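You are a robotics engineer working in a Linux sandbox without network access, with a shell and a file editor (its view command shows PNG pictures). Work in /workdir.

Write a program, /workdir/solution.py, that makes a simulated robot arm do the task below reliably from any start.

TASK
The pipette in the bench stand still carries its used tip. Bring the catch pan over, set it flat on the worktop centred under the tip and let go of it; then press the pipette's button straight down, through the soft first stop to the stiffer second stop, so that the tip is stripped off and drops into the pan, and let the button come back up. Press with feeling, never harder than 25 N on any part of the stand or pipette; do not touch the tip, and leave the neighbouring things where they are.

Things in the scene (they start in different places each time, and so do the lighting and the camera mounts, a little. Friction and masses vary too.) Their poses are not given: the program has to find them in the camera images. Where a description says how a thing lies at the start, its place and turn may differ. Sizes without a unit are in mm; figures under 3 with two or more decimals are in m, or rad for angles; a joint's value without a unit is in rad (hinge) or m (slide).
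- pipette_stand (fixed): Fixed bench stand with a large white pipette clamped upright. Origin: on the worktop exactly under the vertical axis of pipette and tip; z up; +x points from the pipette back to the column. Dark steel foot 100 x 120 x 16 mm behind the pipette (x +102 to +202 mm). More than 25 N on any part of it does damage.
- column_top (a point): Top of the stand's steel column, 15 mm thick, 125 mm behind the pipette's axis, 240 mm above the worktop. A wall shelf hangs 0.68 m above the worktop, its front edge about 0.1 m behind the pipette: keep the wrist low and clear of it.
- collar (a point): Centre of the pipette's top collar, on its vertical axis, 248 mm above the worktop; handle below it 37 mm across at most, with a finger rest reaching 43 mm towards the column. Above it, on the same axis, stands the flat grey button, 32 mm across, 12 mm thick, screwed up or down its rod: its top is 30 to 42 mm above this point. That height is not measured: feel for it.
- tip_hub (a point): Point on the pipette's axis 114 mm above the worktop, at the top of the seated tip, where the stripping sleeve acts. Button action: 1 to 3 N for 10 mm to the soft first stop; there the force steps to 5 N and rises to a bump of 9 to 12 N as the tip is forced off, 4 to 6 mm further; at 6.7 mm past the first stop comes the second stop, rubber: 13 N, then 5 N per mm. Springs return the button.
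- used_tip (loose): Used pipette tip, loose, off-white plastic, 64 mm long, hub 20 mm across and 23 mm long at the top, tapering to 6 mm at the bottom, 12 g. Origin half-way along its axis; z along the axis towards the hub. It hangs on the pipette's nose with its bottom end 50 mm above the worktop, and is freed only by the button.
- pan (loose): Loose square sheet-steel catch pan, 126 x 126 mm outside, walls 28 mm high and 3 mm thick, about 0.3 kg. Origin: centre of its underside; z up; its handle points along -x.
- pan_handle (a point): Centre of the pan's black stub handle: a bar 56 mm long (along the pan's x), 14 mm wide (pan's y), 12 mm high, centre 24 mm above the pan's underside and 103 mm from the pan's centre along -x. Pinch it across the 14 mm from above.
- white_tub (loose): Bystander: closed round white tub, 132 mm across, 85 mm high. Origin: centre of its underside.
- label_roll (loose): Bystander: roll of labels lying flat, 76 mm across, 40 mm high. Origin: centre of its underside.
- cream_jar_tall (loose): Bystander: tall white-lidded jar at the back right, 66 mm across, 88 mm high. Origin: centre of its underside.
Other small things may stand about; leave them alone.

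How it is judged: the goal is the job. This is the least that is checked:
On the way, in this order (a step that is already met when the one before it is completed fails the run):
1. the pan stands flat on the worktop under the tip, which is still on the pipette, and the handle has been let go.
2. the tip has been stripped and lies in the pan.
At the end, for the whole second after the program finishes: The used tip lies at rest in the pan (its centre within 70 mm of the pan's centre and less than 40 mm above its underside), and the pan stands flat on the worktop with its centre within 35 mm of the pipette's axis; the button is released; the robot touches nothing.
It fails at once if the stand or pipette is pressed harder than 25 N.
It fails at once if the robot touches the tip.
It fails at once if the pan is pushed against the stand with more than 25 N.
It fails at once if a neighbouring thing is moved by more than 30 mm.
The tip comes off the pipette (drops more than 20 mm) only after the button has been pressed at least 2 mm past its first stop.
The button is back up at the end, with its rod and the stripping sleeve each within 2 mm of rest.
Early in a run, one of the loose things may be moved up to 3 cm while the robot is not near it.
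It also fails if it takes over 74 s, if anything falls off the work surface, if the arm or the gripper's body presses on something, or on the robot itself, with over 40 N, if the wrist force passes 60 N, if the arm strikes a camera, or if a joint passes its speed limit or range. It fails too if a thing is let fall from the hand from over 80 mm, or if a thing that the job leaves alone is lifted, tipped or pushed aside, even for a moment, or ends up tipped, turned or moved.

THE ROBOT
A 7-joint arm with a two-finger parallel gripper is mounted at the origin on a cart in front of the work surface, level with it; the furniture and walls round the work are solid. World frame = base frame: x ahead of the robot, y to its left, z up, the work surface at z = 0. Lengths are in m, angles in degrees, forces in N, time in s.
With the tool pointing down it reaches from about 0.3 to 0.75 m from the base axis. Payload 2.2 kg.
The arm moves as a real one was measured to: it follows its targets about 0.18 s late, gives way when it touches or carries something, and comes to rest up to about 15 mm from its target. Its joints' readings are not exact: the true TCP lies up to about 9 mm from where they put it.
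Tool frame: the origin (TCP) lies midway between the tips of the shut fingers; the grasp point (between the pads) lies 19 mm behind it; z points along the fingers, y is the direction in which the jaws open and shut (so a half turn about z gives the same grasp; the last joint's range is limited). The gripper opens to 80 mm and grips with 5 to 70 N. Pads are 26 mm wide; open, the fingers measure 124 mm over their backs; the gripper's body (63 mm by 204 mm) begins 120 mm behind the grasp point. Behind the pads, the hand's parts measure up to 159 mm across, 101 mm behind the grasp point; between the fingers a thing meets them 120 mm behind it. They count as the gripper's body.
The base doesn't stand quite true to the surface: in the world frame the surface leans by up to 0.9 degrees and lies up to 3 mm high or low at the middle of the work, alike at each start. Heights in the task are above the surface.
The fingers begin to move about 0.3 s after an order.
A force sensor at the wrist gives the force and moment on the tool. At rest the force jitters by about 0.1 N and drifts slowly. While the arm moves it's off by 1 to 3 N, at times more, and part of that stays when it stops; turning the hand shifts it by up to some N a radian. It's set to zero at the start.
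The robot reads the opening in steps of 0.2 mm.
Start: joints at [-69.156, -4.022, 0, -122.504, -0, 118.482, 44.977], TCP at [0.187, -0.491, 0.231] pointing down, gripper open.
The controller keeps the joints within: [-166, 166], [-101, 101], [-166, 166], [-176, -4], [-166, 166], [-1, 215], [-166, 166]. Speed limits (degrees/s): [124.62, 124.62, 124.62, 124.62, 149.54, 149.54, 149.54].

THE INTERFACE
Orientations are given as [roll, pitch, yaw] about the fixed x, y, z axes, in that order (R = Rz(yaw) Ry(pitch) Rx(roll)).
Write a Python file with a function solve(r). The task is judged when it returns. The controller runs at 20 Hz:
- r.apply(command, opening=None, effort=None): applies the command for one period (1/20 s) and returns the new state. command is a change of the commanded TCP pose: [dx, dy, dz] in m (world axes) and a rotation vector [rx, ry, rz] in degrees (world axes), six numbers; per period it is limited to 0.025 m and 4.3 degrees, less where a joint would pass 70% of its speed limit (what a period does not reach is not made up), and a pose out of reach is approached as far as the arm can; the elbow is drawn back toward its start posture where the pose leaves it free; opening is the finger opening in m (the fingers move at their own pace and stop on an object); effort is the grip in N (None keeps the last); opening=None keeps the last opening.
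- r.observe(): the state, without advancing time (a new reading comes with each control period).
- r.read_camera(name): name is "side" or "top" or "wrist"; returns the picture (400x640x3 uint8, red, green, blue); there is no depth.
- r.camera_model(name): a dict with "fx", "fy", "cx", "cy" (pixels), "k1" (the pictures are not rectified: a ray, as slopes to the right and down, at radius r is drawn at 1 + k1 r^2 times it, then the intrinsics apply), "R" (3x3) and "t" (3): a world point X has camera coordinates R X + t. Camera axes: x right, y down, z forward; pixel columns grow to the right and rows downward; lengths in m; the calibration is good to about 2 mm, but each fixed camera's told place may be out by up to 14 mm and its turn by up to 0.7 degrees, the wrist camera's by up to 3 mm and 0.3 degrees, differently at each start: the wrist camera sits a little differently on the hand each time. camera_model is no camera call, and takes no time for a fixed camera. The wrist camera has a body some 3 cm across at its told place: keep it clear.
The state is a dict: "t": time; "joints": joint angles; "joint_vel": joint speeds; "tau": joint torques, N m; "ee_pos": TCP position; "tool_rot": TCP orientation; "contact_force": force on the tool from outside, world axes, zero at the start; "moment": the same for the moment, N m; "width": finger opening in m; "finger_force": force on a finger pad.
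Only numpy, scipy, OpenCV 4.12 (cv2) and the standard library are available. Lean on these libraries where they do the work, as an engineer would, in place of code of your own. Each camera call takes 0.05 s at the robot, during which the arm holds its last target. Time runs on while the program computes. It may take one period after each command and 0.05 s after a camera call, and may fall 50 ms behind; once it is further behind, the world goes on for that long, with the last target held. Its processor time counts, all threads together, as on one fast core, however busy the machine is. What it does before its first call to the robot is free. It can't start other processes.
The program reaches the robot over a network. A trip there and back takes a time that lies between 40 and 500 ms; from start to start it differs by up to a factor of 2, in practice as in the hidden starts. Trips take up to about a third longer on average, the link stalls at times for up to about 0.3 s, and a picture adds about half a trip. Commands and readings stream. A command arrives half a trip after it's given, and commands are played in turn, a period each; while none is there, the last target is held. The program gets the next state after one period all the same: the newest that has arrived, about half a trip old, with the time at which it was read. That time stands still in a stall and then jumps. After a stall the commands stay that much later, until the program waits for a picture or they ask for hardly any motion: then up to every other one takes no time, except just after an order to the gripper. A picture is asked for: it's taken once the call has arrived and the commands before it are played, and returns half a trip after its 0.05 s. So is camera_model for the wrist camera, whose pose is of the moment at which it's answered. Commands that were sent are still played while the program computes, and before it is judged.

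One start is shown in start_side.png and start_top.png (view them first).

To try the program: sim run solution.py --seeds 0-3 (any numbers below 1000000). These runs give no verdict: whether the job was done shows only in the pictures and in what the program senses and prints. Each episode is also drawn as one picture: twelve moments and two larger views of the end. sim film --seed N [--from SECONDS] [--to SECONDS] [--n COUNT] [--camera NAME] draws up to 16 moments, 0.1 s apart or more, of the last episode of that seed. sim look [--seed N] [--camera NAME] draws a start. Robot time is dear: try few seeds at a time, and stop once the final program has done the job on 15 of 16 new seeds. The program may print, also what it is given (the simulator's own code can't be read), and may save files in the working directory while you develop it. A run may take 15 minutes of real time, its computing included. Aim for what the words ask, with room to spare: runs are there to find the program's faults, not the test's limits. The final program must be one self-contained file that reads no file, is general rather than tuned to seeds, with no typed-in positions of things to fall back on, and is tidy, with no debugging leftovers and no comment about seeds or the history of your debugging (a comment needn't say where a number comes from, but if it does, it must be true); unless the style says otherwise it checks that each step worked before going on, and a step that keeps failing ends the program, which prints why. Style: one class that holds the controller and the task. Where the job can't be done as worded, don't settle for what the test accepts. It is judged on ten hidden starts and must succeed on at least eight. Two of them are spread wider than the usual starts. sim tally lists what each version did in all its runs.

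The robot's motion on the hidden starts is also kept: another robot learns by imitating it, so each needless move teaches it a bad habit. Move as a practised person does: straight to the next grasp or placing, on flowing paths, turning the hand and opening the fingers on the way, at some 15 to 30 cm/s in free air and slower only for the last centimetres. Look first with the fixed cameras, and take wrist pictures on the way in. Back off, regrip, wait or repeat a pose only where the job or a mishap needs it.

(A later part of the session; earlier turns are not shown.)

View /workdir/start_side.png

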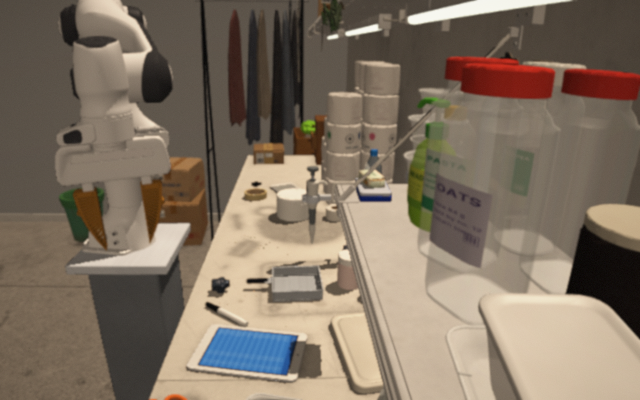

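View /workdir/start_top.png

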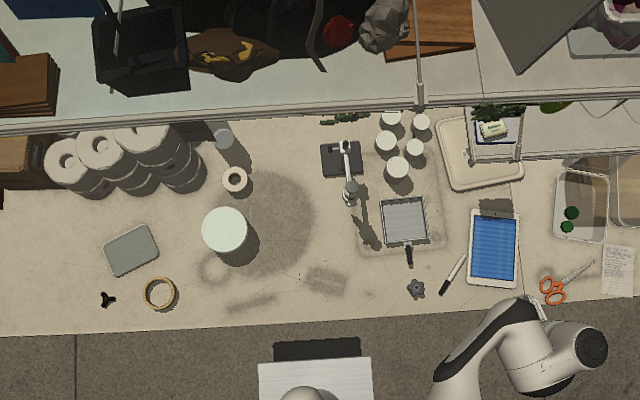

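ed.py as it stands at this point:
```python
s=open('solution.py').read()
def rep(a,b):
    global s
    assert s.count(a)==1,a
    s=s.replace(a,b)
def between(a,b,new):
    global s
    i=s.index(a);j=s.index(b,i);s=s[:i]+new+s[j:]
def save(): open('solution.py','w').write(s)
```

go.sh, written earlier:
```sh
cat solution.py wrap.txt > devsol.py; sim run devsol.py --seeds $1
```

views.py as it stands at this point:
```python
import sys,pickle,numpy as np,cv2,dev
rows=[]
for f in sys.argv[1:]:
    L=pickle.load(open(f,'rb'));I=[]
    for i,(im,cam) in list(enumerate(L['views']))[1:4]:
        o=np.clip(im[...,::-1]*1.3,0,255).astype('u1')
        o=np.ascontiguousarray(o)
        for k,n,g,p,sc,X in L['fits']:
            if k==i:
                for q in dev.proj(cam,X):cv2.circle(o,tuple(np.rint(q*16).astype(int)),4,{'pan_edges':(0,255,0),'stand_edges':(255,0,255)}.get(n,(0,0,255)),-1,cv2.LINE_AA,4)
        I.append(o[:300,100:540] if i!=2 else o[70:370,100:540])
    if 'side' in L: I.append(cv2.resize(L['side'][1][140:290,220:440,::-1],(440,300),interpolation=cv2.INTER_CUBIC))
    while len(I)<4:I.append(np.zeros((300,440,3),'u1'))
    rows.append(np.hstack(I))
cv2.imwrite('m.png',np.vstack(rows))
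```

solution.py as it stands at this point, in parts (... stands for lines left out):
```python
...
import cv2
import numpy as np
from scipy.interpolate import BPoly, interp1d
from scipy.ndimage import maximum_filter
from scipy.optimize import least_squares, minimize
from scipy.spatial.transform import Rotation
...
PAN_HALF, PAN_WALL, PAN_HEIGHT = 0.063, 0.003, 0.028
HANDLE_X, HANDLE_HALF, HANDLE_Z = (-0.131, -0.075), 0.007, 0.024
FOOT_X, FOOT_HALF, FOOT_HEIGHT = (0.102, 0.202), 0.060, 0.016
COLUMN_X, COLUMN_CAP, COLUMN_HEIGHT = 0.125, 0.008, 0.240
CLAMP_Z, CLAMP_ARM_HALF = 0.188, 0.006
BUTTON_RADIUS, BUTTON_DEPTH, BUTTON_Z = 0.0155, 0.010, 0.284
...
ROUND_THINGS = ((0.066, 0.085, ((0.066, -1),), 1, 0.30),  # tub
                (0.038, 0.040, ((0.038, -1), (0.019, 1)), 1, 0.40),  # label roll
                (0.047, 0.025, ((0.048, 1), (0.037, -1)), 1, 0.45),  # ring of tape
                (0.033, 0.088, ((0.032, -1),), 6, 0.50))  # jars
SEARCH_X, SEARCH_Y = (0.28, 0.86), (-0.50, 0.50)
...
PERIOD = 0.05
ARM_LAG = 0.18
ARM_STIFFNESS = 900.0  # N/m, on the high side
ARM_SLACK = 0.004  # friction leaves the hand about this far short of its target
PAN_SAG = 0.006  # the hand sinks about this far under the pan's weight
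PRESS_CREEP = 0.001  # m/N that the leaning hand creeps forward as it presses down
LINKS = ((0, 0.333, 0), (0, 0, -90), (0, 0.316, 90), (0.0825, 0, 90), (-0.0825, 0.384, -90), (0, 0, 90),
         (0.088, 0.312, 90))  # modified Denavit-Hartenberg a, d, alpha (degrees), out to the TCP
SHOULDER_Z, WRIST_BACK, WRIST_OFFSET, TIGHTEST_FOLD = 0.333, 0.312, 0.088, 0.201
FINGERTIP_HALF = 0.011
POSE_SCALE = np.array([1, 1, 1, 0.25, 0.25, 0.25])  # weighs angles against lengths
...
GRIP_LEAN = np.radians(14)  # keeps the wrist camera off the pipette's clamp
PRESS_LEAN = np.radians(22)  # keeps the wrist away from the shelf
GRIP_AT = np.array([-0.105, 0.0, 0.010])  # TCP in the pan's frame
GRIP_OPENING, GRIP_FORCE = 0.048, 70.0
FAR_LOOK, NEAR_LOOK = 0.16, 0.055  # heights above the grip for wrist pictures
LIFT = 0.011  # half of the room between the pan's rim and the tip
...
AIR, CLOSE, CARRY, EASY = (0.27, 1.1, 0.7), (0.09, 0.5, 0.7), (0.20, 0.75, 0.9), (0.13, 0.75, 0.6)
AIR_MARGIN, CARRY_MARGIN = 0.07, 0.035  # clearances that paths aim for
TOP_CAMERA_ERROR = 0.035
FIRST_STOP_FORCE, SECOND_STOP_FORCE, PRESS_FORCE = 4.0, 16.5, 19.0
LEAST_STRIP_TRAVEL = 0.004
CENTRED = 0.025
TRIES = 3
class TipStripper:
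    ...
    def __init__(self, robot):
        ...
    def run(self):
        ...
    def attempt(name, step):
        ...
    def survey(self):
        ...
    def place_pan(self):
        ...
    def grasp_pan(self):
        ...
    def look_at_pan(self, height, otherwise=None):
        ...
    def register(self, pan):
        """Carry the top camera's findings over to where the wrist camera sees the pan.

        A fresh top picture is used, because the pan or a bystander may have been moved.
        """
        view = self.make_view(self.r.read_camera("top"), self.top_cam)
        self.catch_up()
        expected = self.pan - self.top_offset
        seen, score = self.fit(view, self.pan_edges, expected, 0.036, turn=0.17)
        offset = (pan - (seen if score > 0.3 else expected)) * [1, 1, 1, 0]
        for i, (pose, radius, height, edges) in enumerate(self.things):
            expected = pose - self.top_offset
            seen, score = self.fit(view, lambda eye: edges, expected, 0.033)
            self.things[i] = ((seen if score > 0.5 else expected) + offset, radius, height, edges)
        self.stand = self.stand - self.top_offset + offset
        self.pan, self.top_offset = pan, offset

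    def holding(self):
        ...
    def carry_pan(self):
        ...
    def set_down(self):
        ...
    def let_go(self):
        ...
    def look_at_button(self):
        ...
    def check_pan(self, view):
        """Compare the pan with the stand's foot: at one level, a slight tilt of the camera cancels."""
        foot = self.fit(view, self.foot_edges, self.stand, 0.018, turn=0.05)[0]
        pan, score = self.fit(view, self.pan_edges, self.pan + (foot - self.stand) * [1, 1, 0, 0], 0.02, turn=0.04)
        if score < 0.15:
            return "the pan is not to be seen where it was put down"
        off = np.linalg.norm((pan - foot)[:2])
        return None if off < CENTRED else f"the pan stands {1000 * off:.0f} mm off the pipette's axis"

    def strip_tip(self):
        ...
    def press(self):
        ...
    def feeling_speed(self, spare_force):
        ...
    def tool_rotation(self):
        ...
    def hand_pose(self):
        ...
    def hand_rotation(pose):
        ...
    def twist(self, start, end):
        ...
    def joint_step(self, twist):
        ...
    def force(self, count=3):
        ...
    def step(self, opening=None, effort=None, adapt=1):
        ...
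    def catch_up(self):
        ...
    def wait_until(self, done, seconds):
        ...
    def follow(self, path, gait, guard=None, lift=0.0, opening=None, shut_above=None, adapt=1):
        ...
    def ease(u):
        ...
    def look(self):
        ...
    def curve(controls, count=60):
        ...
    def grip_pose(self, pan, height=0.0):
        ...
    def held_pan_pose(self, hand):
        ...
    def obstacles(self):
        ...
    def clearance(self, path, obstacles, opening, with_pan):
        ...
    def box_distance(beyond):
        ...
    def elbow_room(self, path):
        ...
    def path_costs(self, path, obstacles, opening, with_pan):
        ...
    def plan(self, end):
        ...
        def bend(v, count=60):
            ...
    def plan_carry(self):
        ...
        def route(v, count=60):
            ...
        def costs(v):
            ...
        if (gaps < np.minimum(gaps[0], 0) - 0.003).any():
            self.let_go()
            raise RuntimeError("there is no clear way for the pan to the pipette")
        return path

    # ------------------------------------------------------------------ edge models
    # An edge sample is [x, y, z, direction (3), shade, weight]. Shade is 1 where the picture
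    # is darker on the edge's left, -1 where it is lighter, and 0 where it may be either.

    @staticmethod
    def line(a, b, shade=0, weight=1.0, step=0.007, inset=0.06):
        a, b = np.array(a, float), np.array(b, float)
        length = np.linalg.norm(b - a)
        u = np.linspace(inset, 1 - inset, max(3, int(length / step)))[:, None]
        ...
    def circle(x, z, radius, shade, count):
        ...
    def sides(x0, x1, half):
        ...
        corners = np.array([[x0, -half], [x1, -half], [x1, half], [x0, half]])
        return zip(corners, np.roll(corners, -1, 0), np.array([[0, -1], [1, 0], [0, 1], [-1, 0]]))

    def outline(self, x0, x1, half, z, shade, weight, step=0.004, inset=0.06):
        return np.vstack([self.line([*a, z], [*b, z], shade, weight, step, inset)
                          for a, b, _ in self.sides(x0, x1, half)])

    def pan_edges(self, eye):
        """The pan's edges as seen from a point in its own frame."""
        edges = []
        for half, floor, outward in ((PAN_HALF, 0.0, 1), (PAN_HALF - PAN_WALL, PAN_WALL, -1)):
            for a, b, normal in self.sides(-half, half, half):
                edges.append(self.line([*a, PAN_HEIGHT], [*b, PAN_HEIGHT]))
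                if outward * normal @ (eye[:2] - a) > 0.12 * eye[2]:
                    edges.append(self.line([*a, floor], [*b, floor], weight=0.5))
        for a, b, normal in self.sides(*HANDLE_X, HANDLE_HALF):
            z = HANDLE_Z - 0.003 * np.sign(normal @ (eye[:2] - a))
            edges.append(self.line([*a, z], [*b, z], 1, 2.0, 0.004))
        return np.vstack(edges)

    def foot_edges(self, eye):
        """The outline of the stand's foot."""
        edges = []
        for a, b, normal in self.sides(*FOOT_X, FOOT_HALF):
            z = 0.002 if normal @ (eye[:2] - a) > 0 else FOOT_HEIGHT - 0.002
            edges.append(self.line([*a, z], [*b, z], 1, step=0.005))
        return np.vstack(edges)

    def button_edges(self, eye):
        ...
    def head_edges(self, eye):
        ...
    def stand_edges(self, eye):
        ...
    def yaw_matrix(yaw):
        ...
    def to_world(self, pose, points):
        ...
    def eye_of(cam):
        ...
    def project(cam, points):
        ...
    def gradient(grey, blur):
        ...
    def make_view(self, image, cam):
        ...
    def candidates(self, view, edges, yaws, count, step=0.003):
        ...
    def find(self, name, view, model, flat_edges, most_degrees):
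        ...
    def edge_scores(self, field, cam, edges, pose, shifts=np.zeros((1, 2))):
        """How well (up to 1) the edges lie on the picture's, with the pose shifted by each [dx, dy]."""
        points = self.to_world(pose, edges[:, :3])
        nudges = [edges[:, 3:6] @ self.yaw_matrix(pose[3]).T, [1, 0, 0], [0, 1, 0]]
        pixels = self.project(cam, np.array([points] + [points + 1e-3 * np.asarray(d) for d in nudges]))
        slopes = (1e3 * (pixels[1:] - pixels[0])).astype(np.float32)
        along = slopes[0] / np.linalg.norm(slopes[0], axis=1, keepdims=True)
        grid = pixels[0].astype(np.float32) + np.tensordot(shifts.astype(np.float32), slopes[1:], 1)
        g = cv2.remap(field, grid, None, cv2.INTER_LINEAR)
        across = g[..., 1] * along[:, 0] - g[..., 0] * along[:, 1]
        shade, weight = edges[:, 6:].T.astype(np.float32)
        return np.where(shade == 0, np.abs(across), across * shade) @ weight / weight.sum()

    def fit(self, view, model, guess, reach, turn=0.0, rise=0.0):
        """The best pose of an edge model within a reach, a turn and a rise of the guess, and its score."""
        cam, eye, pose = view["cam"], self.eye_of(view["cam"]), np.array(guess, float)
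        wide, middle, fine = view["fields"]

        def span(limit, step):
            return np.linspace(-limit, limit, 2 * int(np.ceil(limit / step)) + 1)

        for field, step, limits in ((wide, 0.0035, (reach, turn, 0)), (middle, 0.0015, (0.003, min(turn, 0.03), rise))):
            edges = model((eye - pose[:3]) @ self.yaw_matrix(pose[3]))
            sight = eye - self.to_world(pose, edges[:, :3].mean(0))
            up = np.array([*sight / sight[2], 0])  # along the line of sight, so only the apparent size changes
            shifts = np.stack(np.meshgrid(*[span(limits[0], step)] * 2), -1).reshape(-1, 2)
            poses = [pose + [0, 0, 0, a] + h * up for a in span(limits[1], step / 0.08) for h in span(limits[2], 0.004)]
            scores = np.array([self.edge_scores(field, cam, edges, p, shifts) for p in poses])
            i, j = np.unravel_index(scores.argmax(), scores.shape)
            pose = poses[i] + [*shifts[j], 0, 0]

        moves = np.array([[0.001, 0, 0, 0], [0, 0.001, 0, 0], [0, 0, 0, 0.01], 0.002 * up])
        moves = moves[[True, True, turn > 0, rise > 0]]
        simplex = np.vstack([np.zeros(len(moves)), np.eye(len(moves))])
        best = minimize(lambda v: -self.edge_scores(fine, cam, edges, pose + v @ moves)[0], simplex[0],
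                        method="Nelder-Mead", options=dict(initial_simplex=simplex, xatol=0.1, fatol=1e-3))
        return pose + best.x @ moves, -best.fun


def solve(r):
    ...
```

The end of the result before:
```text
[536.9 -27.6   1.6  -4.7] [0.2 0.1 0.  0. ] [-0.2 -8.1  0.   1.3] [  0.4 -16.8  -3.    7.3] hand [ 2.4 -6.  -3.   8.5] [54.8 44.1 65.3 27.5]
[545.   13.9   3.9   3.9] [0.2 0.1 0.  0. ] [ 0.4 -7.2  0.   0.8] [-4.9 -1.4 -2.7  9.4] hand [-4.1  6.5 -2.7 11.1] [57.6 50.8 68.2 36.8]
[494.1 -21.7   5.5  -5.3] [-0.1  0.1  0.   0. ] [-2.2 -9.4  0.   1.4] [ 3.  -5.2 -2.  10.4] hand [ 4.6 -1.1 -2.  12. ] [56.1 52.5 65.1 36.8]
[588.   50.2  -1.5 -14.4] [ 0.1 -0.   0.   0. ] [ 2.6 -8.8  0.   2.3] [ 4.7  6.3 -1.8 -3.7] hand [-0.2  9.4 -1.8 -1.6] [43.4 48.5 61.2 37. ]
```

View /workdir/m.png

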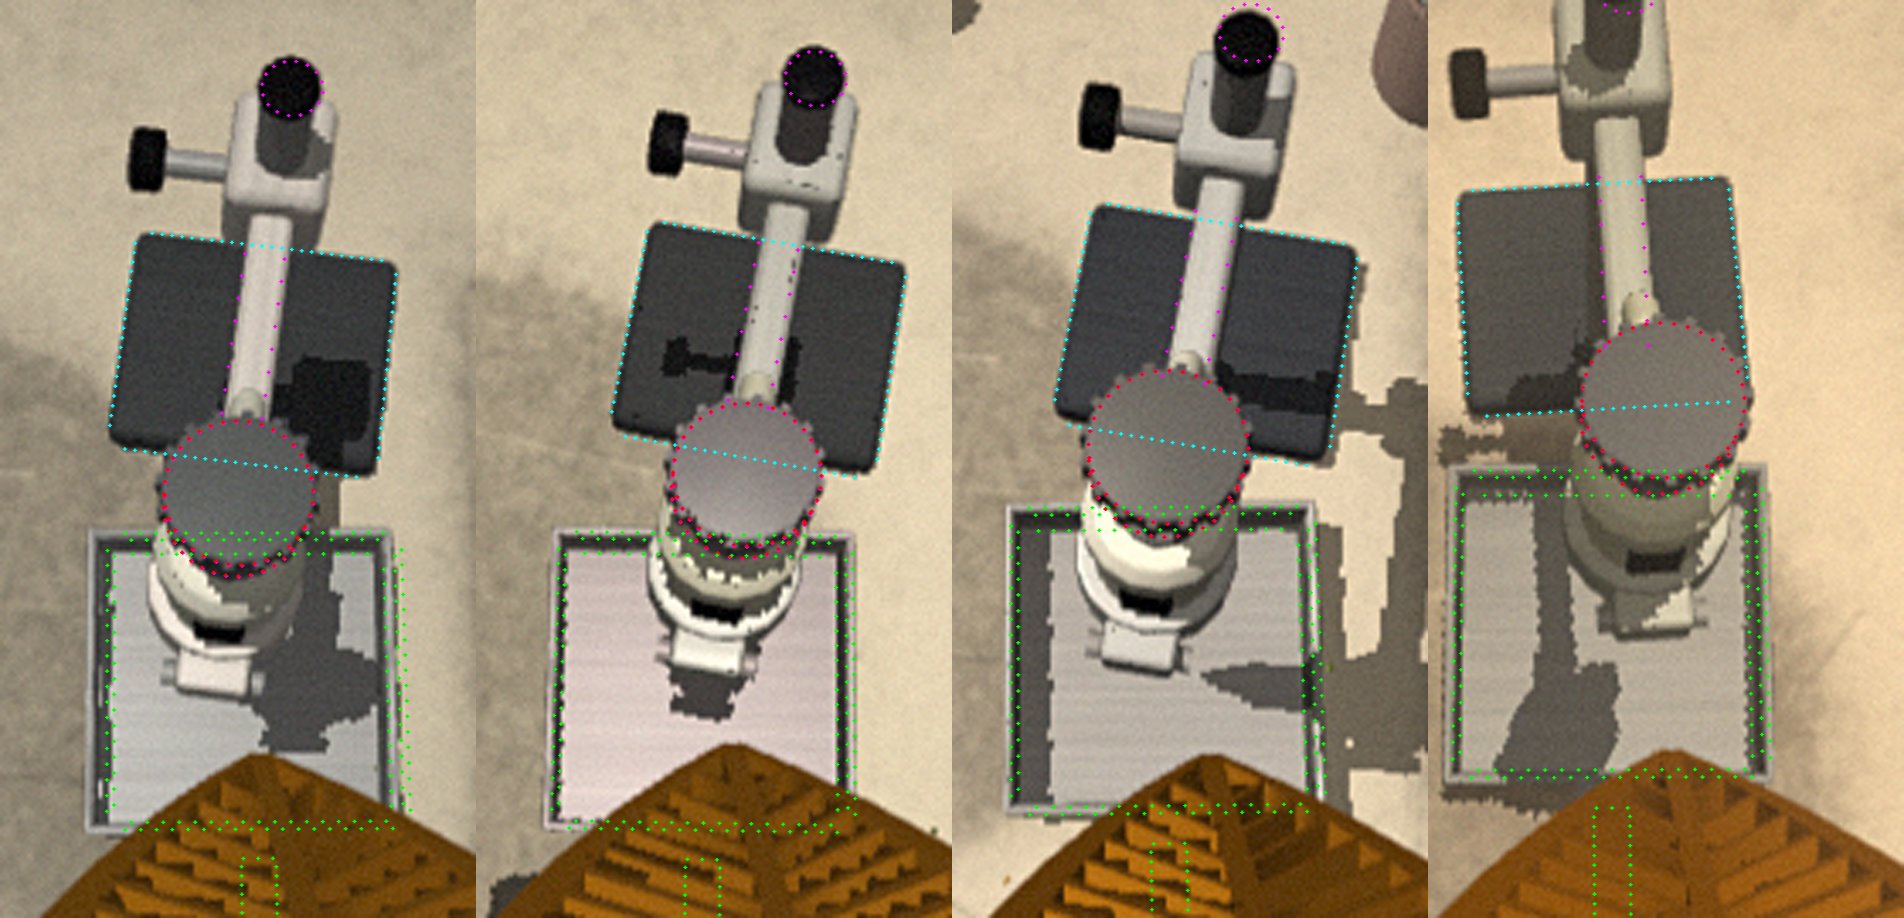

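```bash
cd /workdir; python3 - <<'E'
from ed import *
between('    def pan_edges','    def foot_edges','''    def wall_edges(self, eye):
        """The edges of the pan's walls as seen from a point in its own frame. A wall's face is mostly dark."""
        edges = []
        for half, floor, outward in ((PAN_HALF, 0.0, 1), (PAN_HALF - PAN_WALL, PAN_WALL, -1)):
            for a, b, normal in self.sides(-half, half, half):
                facing = outward * normal @ (eye[:2] - a) > 0.06 * eye[2]
                edges.append(self.line([*a, PAN_HEIGHT], [*b, PAN_HEIGHT], -0.4 * outward * facing))
                if facing:
                    edges.append(self.line([*a, floor], [*b, floor], 0.4 * outward, 0.5))
        return np.vstack(edges)

    def pan_edges(self, eye):
        edges = [self.wall_edges(eye)]
        for a, b, normal in self.sides(*HANDLE_X, HANDLE_HALF):
            z = HANDLE_Z - 0.003 * np.sign(normal @ (eye[:2] - a))
            edges.append(self.line([*a, z], [*b, z], 1, 2.0, 0.004))
        return np.vstack(edges)

''')
rep('np.where(shade == 0, np.abs(across), across * shade) @','(across * shade + np.abs(across) * (1 - np.abs(shade))) @')
rep('''-1 where it is lighter, and 0 where it may be either.''','''-1 where it is lighter, and in between where it may be either.''')
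rep('''        expected = self.pan - self.top_offset
        seen, score = self.fit(view, self.pan_edges, expected, 0.036, turn=0.17)
''','''        expected = np.array([*(self.pan - self.top_offset)[:3], pan[3]])
        seen, score = self.fit(view, self.wall_edges, expected, 0.036, turn=0.02)
''')
rep('''self.fit(view, self.pan_edges, self.pan + (foot - self.stand) * [1, 1, 0, 0], 0.02, turn=0.04)
        if score < 0.15:''','''self.fit(view, self.wall_edges, expected, 0.02, turn=0.04, rise=0.008)
        if score < 0.25:''')
rep('''        pan, score = self.fit(view, self.wall_edges, expected, 0.02''','''        expected = np.array([*(self.pan + foot - self.stand)[:2], foot[2], self.pan[3]])
        pan, score = self.fit(view, self.wall_edges, expected, 0.02''')
rep('(0.003, min(turn, 0.03), rise)','(0.0045, min(turn, 0.03), rise)')
save()
E
cat > t10.py <<'E'
from solution import *
import pickle,glob,dev,sys
np.set_printoptions(precision=1,suppress=True)
j=TipStripper.__new__(TipStripper);K=[1e3,1e3,1e3,57.3]
for f in sorted(glob.glob('logs/*')):
    L=pickle.load(open(f,'rb'));print(f)
    for i,n,g,p,sc,X in L['fits']:
        if i and n=='pan_edges':
            im,cam=L['views'][i];v=j.make_view(im,cam);top=j.eye_of(cam)[2]>1
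            if top: q,s=j.fit(v,j.wall_edges,np.r_[g[:3],last[3]],.036,turn=.02)
            elif i==len(L['views'])-1: q,s=j.fit(v,j.wall_edges,g+[0,-.008,.003,0],.02,turn=.04,rise=.008)
            else: q,s=j.fit(v,j.pan_edges,g,.056,turn=.17,rise=.016);last=q
            print('  ',i,top,p*K,round(sc,2),q*K,round(s,2))
E
python3 t10.py; mkdir -p old; mv logs/* old/; sed -i "s/'pan_edges':(0,255,0),'stand_edges':(255,0,255)/'pan_edges':(0,255,0),'wall_edges':(0,255,0),'head_edges':(255,0,255),'foot_edges':(255,255,0)/" views.py; bash go.sh 1,4,15,27;  python3 views.py $(ls logs/*)
```

View /workdir/m.png

```text
logs/223102586.pkl
   1 False [ 534.7 -324.9    1.6  -26.6] 0.52 [ 535.5 -322.8    5.8  -25.6] 0.52
   2 True [ 534.6 -321.6    0.   -27.5] 0.55 [ 531.5 -327.6    0.   -27.5] 0.56
   3 False [535.9 -47.7  -1.4   3.7] 0.28 [534.7 -46.1   7.    4.2] 0.41
logs/223103701.pkl
   1 False [ 501.9 -214.4    3.9   -4.4] 0.53 [ 501.8 -214.4    3.9   -4.4] 0.53
   2 True [ 499.8 -231.3    0.    -6.6] 0.63 [ 499.7 -231.4    0.    -6. ] 0.6
   3 False [540.6   5.3   1.2  14.2] 0.37 [543.3   6.1  -3.5  13.7] 0.53
logs/223108686.pkl
   1 False [ 649.8 -188.6    6.3  -12.1] 0.74 [ 649.7 -188.6    6.6  -12.2] 0.73
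   2 True [ 650.8 -195.2    0.    -8. ] 0.46 [ 655.3 -195.1    0.   -13.9] 0.61
   3 False [ 650.  -185.8    5.5  -12.2] 0.62 [ 649.9 -185.9    5.4  -12.2] 0.62
   4 True [ 659.7 -180.     0.   -14.7] 0.49 [ 655.3 -195.4    0.   -13.5] 0.64
   5 False [495.5 -35.2   3.5   6.3] 0.36 [494.8 -35.3   4.9   6.4] 0.52
logs/223109516.pkl
   1 False [492.  272.5  -7.8  -0.9] 0.44 [489.4 274.    3.8  -0.9] 0.46
   2 True [481.2 285.5   0.    1.4] 0.58 [485.  285.6   0.    1.3] 0.6
   3 False [504.4 276.8  -1.5   7. ] 0.52 [506.4 279.4   5.    7.7] 0.53
   4 True [492.  288.6   0.    5.4] 0.65 [491.5 288.6   0.    5.5] 0.68
   5 False [595.3  47.7  -3.3 -15.8] 0.37 [594.5  48.2  -0.9 -15.7] 0.47
seed 1: ran (21.88 s, 0.68 s of it while the program computed)
  peaks (forces smoothed over 0.04 s; joint_speed as a share of its limit): {'wrist_N': 16.72, 'joint_speed': 0.48}
  printed:
    lag 4
      fit 1 pan_edges [489.4 274.2   3.5  -0.9] d [ 38.3 -16.1   3.5   2.1] 0.46
      fit 2 wall_edges [473.7 280.3   0.   -3.4] d [ 22.7 -10.    0.   -2.5] 0.66
      grasp_pan t 8.1 None [383.6 275.9  11.4  -1.   13.8  -0.3] w 11.8 [0.2 0.7 0.9]
      set_down t 11.3 True [486.9  98.   12.1 -19.2  14.2   0.3] w 11.0 [-0.2  0.9 -0.1]
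      let_go t 11.8 None [489.1  98.3  12.  -19.2  14.5   0.5] w 22.1 [0.2 1.  0.3]
      fit 3 head_edges [589.7  49.4   3.5 -14. ] d [  3.5 -10.5   0.   -0.9] 0.49
      fit 3 button_edges [589.7  49.5   3.5 -14. ] d [-0.   0.1  0.   0. ] 0.54
      fit 3 foot_edges [593.9  42.6   3.5 -12.4] d [ 4.2 -6.7  0.   1.7] 0.63
      fit 3 wall_edges [593.3  51.3  -4.1 -21.1] d [ 0.8 -5.7 -7.6 -1.8] 0.47
      press t 18.6 None [604.3  50.7 268.8 -18.7  24.    1.1] w 0.4 [-1.7 -0.4 16.7]
    logs/223529371.pkl
seed 4: ran (21.87 s, 0.62 s of it while the program computed)
  peaks (forces smoothed over 0.04 s; joint_speed as a share of its limit): {'wrist_N': 17.48, 'joint_speed': 0.7}
  printed:
    lag 5
      fit 1 pan_edges [531.4 342.7   2.5  11.7] d [31.9  0.   2.5  2.4] 0.52
      fit 2 wall_edges [517.2 333.6   0.    9.5] d [17.8 -9.1  0.  -2.2] 0.79
      grasp_pan t 8.2 None [428.5 317.4  18.5  11.5  14.4  -0.1] w 11.2 [ 1.1 -0.2  0. ]
      set_down t 11.2 True [478.8  59.4  18.3 -22.2  14.8  -0.2] w 11.0 [-1.3  0.   6.2]
      let_go t 11.7 None [481.5  60.2  15.9 -22.3  15.7   0.4] w 20.4 [ 0.4 -0.3 -0.2]
      fit 3 head_edges [578.    1.8   2.5 -18.7] d [  3.3 -15.9   0.    1.8] 0.52
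      fit 3 button_edges [579.1   1.9   2.5 -18.7] d [1.2 0.1 0.  0. ] 0.55
      fit 3 foot_edges [577.6  -7.    2.5 -17.6] d [-0.3 -8.8  0.   1.1] 0.68
      fit 3 wall_edges [576.2   8.4   6.3 -21.9] d [-2.  -3.2  3.8  0.4] 0.47
      press t 18.6 None [594.1   2.6 272.7 -22.5  24.3   1.6] w 0.4 [-2.  -0.4 16.5]
    logs/223531258.pkl
seed 15: ran (21.78 s, 0.63 s of it while the program computed)
  peaks (forces smoothed over 0.04 s; joint_speed as a share of its limit): {'wrist_N': 17.6, 'joint_speed': 0.64}
  printed:
    lag 5
      fit 1 pan_edges [514.5 323.7   3.2   9.2] d [25.7 18.5  3.2  1.6] 0.53
      fit 2 wall_edges [508.1 321.2   0.    7.8] d [19.3 16.   0.  -1.4] 0.72
      grasp_pan t 7.6 None [410.5 305.5  12.    9.3  13.9  -0.3] w 11.2 [-1.  -0.6  0.7]
      set_down t 11.2 True [368.8  79.2  11.3 -24.2  15.4   0.5] w 11.0 [-1.2  0.2  1.5]
      let_go t 11.7 None [372.2  79.8  10.8 -24.4  15.7   0.7] w 22.1 [-0.4 -0.   0.4]
      fit 3 head_edges [472.4  22.6   3.2 -24.5] d [  4.6 -12.4   0.    0.4] 0.51
      fit 3 button_edges [472.4  22.7   3.2 -24.5] d [-0.   0.1  0.   0. ] 0.47
      fit 3 foot_edges [474.8  16.7   3.2 -23.8] d [ 2.4 -5.9  0.   0.7] 0.66
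      fit 3 wall_edges [471.6  25.9  11.7 -25.8] d [ 1.2 -4.7  8.5 -1.4] 0.58
      press t 18.6 None [487.   22.9 276.1 -23.3  24.4   0.4] w 0.4 [-2.9 -1.3 17. ]
    logs/223535350.pkl
seed 27: ran (21.14 s, 0.64 s of it while the program computed)
  peaks (forces smoothed over 0.04 s; joint_speed as a share of its limit): {'wrist_N': 17.35, 'joint_speed': 0.62}
  printed:
    lag 5
      fit 1 pan_edges [545.2 203.9   0.6  -2. ] d [ 14.2 -14.1   0.6   1.4] 0.55
      fit 2 wall_edges [542.8 192.9   0.   -3. ] d [ 11.8 -25.1   0.   -1. ] 0.63
      grasp_pan t 7.2 None [440.2 209.1   9.2  -2.   13.9   0.1] w 11.0 [-0.4  0.6  0.6]
      set_down t 10.3 True [398.2  57.    8.4 -18.6  15.4   0. ] w 11.0 [-1.2  0.6  2.1]
      let_go t 10.8 None [401.7  55.5   7.5 -18.9  15.6   0.3] w 21.9 [-0.2  1.1  0.3]
      fit 3 head_edges [500.5   6.2   0.6  -6. ] d [ -0.9 -12.9   0.    1.7] 0.41
      fit 3 button_edges [500.5   6.2   0.6  -6. ] d [0. 0. 0. 0.] 0.43
      fit 3 foot_edges [503.9  -5.4   0.6  -4. ] d [  3.4 -11.6   0.    2. ] 0.64
      fit 3 wall_edges [501.7   8.9   8.5 -19.7] d [-2.8 -1.1  7.9 -0.8] 0.55
      press t 17.8 None [516.1   6.6 273.8 -18.   24.5   0.6] w 0.4 [-2.5 -0.2 16.8]
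    logs/223531541.pkl
seed 1 drawn, picture: /workdir/pics/film_11_1.png
seed 4 drawn, picture: /workdir/pics/film_11_4.png
seed 15 drawn, picture: /workdir/pics/film_11_15.png
seed 27 drawn, picture: /workdir/pics/film_11_27.png
4 run
```

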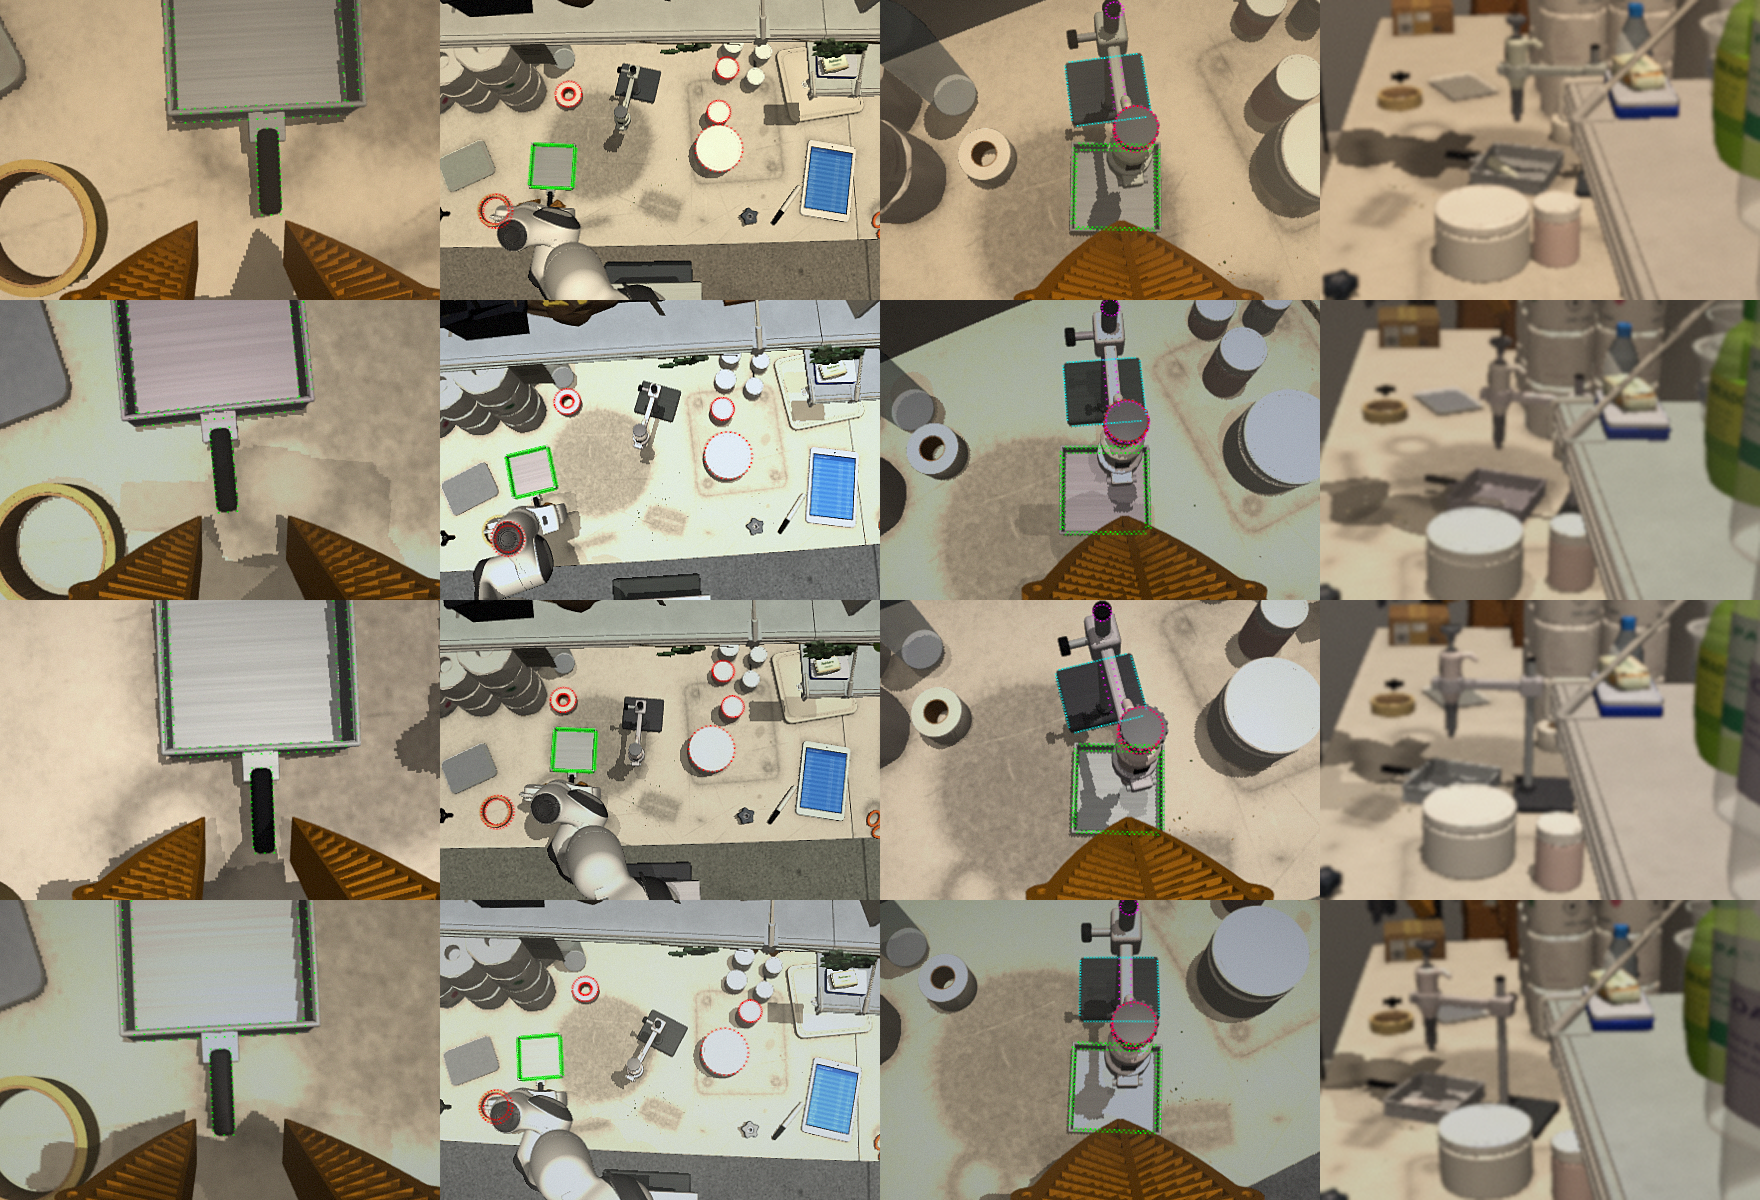

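```bash
cd /workdir; python3 -c "
import pickle,numpy as np,glob
from solution import *
np.set_printoptions(precision=0,suppress=True,linewidth=220);S=[1e3]*3+[57.3]*3
L=pickle.load(open('logs/223531258.pkl','rb'));print(L['marks'])
for i in range(56,215,3):
    s,g,b,h=L['steps'][i];print(i,(g*S)[:3],(h-L['steps'][i-5][1])*S,(b*S)[:3],s['joints'][[0,1,2,4,5]],s['joint_vel'][[0,2,4]],s['contact_force'])
j=TipStripper.__new__(TipStripper);np.set_printoptions(precision=1)
for f in sorted(glob.glob('logs/*')+glob.glob('old/*')):
    L=pickle.load(open(f,'rb'));v=j.make_view(*L['views'][0]);st=max([x for x in L['fits'] if x[0]==0 and x[1]=='stand_edges'],key=lambda x:x[4])[3]
    print((j.fit(v,j.foot_edges,st,.004,turn=.05)[0]-st)*[1e3,1e3,1e3,57],(j.fit(v,j.head_edges,st,.01,turn=.05)[0]-st)*[1e3,1e3,1e3,57])
"
```

```text
[('follow', 0, 81), ('look', 81, 84), ('follow', 84, 126), ('grasp_pan', 0, 137), ('follow', 137, 187), ('set_down', 187, 196), ('let_go', 196, 206), ('follow', 206, 245), ('look', 245, 248), ('follow', 248, 276), ('press', 276, 340), ('follow', 340, 373)]
56 [345. 129. 140.] [-5. -5.  2.  1.  2. -1.] [-3.  1. -3.] [-12. -52.  35.  30. 134.] [18. 27. 13.] [1. 0. 0.]
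59 [354. 164. 131.] [-5. -9.  0.  1.  2. -1.] [-2.  1. -3.] [-10. -48.  39.  31. 138.] [ 8. 28.  7.] [ 1. -1. -0.]
62 [363. 200. 120.] [ -4. -11.   1.   1.   2.  -1.] [-1.  1. -2.] [-10. -42.  43.  32. 142.] [-0. 28. -0.] [ 0. -1. -0.]
65 [372. 235. 107.] [ -8. -28.   6.  -1.   2.  -1.] [-1.  2. -2.] [-10. -39.  45.  32. 144.] [ 0. 27. -0.] [ 1. -1. -1.]
68 [381. 269.  93.] [ -9. -10.   1.  -1.   1.   0.] [-1.  2. -2.] [-10. -30.  50.  30. 149.] [-5. 11. -6.] [ 1.  0. -1.]
71 [388. 298.  80.] [-15. -34.   9.  -3.  -1.   1.] [ 1.  1. -1.] [-11. -27.  51.  30. 151.] [ -9.   9. -14.] [ 1. -2. -0.]
74 [393. 317.  70.] [-16. -52.  17.  -4.  -0.  -0.] [ 1.  2. -0.] [-14. -24.  55.  25. 153.] [-25.  37. -51.] [ 1. -1.  0.]
77 [396. 324.  66.] [-16. -51.  15.  -2.   0.  -2.] [1. 3. 1.] [-20. -18.  63.  14. 157.] [-62.  67. -83.] [ 1. -0. -0.]
80 [396. 326.  65.] [-17. -45.   4.  -1.  -0.  -3.] [2. 4. 4.] [-31. -11.  73.   2. 159.] [-82.  75. -71.] [ 1. -0.  0.]
83 [396. 326.  65.] [-16. -37.  -2.  -1.  -1.  -2.] [2. 4. 4.] [-44.  -7.  85.  -5. 160.] [-85.  79. -14.] [ 0. -0. -1.]
86 [391. 305.  68.] [ -6. -19.   3.  -4.  -1.   1.] [ 8. 24.  0.] [-55.  -5.  96.  -3. 161.] [-0.  0.  1.] [ 1. -0. -0.]
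89 [394. 306.  66.] [-2.  3.  0. -0. -0.  1.] [ 8. 24.  0.] [-55.  -5.  97.  -2. 161.] [-6.  7. 11.] [ 1. -1.  0.]
92 [397. 308.  65.] [-4.  5.  0. -0. -1.  1.] [ 9. 23.  1.] [-57.  -5.  99.   0. 161.] [-17.  18.  18.] [ 1. -1.  0.]
95 [401. 309.  63.] [-5.  6.  2. -1. -1.  2.] [ 9. 21.  1.] [-60.  -6. 101.   3. 161.] [-17.  17.  19.] [ 1. -1. -0.]
98 [405. 311.  61.] [-5.  5.  3. -1. -1.  2.] [ 8. 20.  0.] [-62.  -7. 104.   6. 161.] [-14.  15.  18.] [ 1. -0. -0.]
101 [410. 313.  59.] [-5.  3.  4. -1. -1.  2.] [ 8. 20.  0.] [-64.  -8. 106.   8. 161.] [-13.  16.  18.] [ 1. -0.  0.]
104 [415. 316.  56.] [-6.  2.  4. -1. -1.  2.] [ 8. 19.  0.] [-66.  -9. 109.  11. 162.] [-15.  17.  18.] [ 1. -1. -0.]
107 [421. 318.  52.] [-6.  1.  5. -1. -1.  1.] [ 8. 18. -0.] [-69. -11. 111.  14. 162.] [-17.  19.  19.] [1. 0. 0.]
110 [425. 320.  46.] [-6. -0.  5. -1. -0.  1.] [ 8. 18. -0.] [-71. -13. 114.  17. 162.] [-18.  20.  20.] [ 1. -0. -0.]
113 [428. 321.  37.] [-7. -2.  5. -1. -0.  1.] [ 8. 18.  0.] [-74. -14. 117.  20. 163.] [-18.  21.  22.] [ 1. -0. -0.]
116 [428. 321.  27.] [-8. -3.  5. -1. -0.  1.] [ 9. 18.  1.] [-77. -16. 120.  23. 163.] [-17.  21.  23.] [ 1. -0.  0.]
119 [429. 321.  18.] [-9. -4.  5. -1. -0.  1.] [11. 19.  1.] [-79. -18. 124.  27. 164.] [-15.  20.  22.] [ 1. -0. -0.]
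122 [429. 321.  14.] [-9. -5.  6. -1. -0.  0.] [13. 20.  1.] [-81. -19. 126.  30. 165.] [-12.  16.  20.] [ 1. -0.  0.]
125 [429. 321.  13.] [-7. -5.  6. -1. -0. -0.] [14. 21.  2.] [-83. -21. 128.  32. 165.] [-6.  8. 15.] [ 1. -0. -0.]
128 [429. 321.  13.] [-2. -4.  6. -0.  0. -0.] [14. 21.  2.] [-83. -23. 129.  35. 165.] [0. 0. 1.] [ 1. -0.  0.]
131 [429. 321.  13.] [-1. -4.  6. -0.  0. -0.] [14. 21.  2.] [-83. -23. 129.  36. 165.] [ 0. -0.  5.] [ 1.  0. -0.]
134 [429. 321.  13.] [-1. -4.  6. -0.  0. -0.] [14. 21.  2.] [-83. -23. 129.  37. 165.] [-0. -0.  7.] [ 1. -0.  0.]
137 [429. 321.  13.] [ 0. -4.  6. -0.  0. -0.] [14. 21.  7.] [-83. -23. 129.  38. 165.] [ 1. -1.  7.] [-0. -1.  4.]
140 [429. 321.  18.] [ 0. -4.  6. -0.  0. -0.] [14. 22.  5.] [-83. -23. 128.  39. 165.] [ 11. -12.   0.] [ 1.  0. -2.]
143 [429. 321.  23.] [-1. -5.  8. -0.  0. -0.] [14. 23.  4.] [-81. -24. 126.  39. 164.] [ 17. -18.   0.] [ 1. -1. -3.]
146 [429. 317.  24.] [-3. -5.  7. -0. -0. -0.] [14. 25.  4.] [-78. -24. 123.  39. 162.] [ 15. -16.  -0.] [ 1. -0. -3.]
149 [432. 301.  24.] [-2. -4.  7. -0. -0. -0.] [15. 25.  3.] [-77. -24. 122.  39. 162.] [ 2. -4.  0.] [ 1.  1. -3.]
152 [437. 277.  24.] [ 0. -2.  8. -0. -0. -0.] [15. 25.  1.] [-77. -24. 121.  39. 161.] [-0. -6.  9.] [ 0.  1. -3.]
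155 [441. 251.  24.] [ 2.  2.  7. -0. -0. -0.] [15. 25. -1.] [-77. -24. 120.  41. 161.] [-2. -9. 10.] [ 0.  1. -2.]
158 [446. 226.  24.] [ 2.  2.  4.  0. -1. -0.] [14. 25. -1.] [-77. -24. 118.  42. 161.] [ -5. -10.   8.] [ 1.  0. -2.]
161 [451. 200.  24.] [ 1.  1.  1.  0. -1. -1.] [14. 25. -1.] [-78. -24. 117.  43. 162.] [-6. -9.  7.] [ 1. -0. -3.]
164 [456. 174.  24.] [ 3.  0.  1.  0. -1. -1.] [13. 25. -2.] [-79. -24. 116.  44. 162.] [-7. -8.  6.] [ 1. -1. -2.]
167 [461. 148.  24.] [ 3. -0.  0.  0. -0. -1.] [13. 25. -2.] [-80. -24. 115.  45. 163.] [-9. -7.  5.] [ 1. -1. -2.]
170 [465. 122.  24.] [ 3. -0. -0.  0. -0. -1.] [12. 25. -1.] [-82. -24. 114.  46. 163.] [-11.  -6.   4.] [ 0. -1. -3.]
173 [470.  98.  24.] [ 3. -1. -1.  0.  0. -1.] [12. 25. -1.] [-84. -24. 113.  46. 164.] [-14.  -4.   3.] [ 0.  0. -3.]
176 [473.  79.  24.] [ 2. -1. -1.  0.  0. -1.] [11. 25. -1.] [-86. -24. 113.  47. 164.] [-16.  -3.   2.] [ 1.  0. -3.]
179 [476.  67.  24.] [ 1. -1. -1.  0.  0. -1.] [11. 25. -1.] [-88. -24. 112.  47. 164.] [-15.  -1.   2.] [ 0.  0. -3.]
182 [477.  60.  24.] [ 1. -1. -1.  0.  0. -1.] [11. 26. -1.] [-90. -24. 112.  47. 164.] [-11.   0.   1.] [ 0. -1. -3.]
185 [477.  58.  24.] [ 1. -1. -1.  0.  0. -1.] [11. 26. -1.] [-91. -24. 112.  47. 164.] [-6.  0.  0.] [ 1. -1. -3.]
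188 [477.  58.  21.] [ 0. -1. -1.  0.  0. -1.] [10. 26. -1.] [-92. -24. 112.  47. 164.] [-2.  0. -0.] [ 0. -0. -3.]
191 [477.  58.  17.] [ 0.  0. -1.  0.  0. -1.] [10. 26. -1.] [-92. -24. 113.  48. 164.] [-9. 10.  5.] [ 1. -0. -2.]
194 [477.  58.  14.] [ 0.  1. -1. -0.  0. -0.] [10. 26. -1.] [-94. -24. 115.  49. 165.] [-9. 12.  8.] [-2.  0.  7.]
197 [477.  58.  12.] [ 3.  1.  2. -0.  1. -0.] [10. 26. -1.] [-95. -24. 116.  50. 166.] [-8. 10.  8.] [-3.  0.  9.]
200 [477.  58.  12.] [ 5.  1.  5. -0.  2.  0.] [10. 26. -1.] [-96. -24. 117.  51. 167.] [-3.  3.  4.] [-2.  1. 10.]
203 [477.  58.  12.] [ 5.  1.  5. -0.  2.  0.] [10. 26. -1.] [-96. -24. 117.  51. 168.] [-1.  1.  3.] [ 1. -0.  4.]
206 [477.  58.  12.] [ 4.  2.  3. -0.  2.  0.] [10. 26. -6.] [-96. -24. 118.  52. 168.] [-2.  3.  3.] [ 0. -0. -0.]
209 [477.  58.  19.] [ 2.  4.  1. -0.  1.  1.] [ 9. 25. -6.] [-97. -24. 119.  52. 168.] [-9. 11. 10.] [-0. -1.  0.]
212 [477.  58.  38.] [ 1.  3. -0. -0.  1.  1.] [ 9. 24. -5.] [-97. -24. 118.  53. 167.] [ 19. -25.  -5.] [-0. -0. -1.]
[ 0.4  1.5  0.  -0.4] [ 0.1 -0.3  0.  -0.1]
[-2.6 -4.1  0.   1.7] [ 0.4 -0.4  0.   0.1]
[-0.4 -3.7  0.   1.4] [-0.1  0.4  0.   0.2]
[-1.2 -0.5  0.   0.2] [ 0.7 -1.   0.   0.4]
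[-0.2 -0.2  0.  -0.1] [ 0.3 -0.8  0.   0.9]
[ 1.  -3.3  0.   1.1] [ 0.5  1.4  0.  -0.2]
[-0.4  0.4  0.  -0.2] [-0.1 -1.1  0.   1.1]
[ 0.6  1.   0.  -0.1] [ 0.3 -0.8  0.  -0. ]
```

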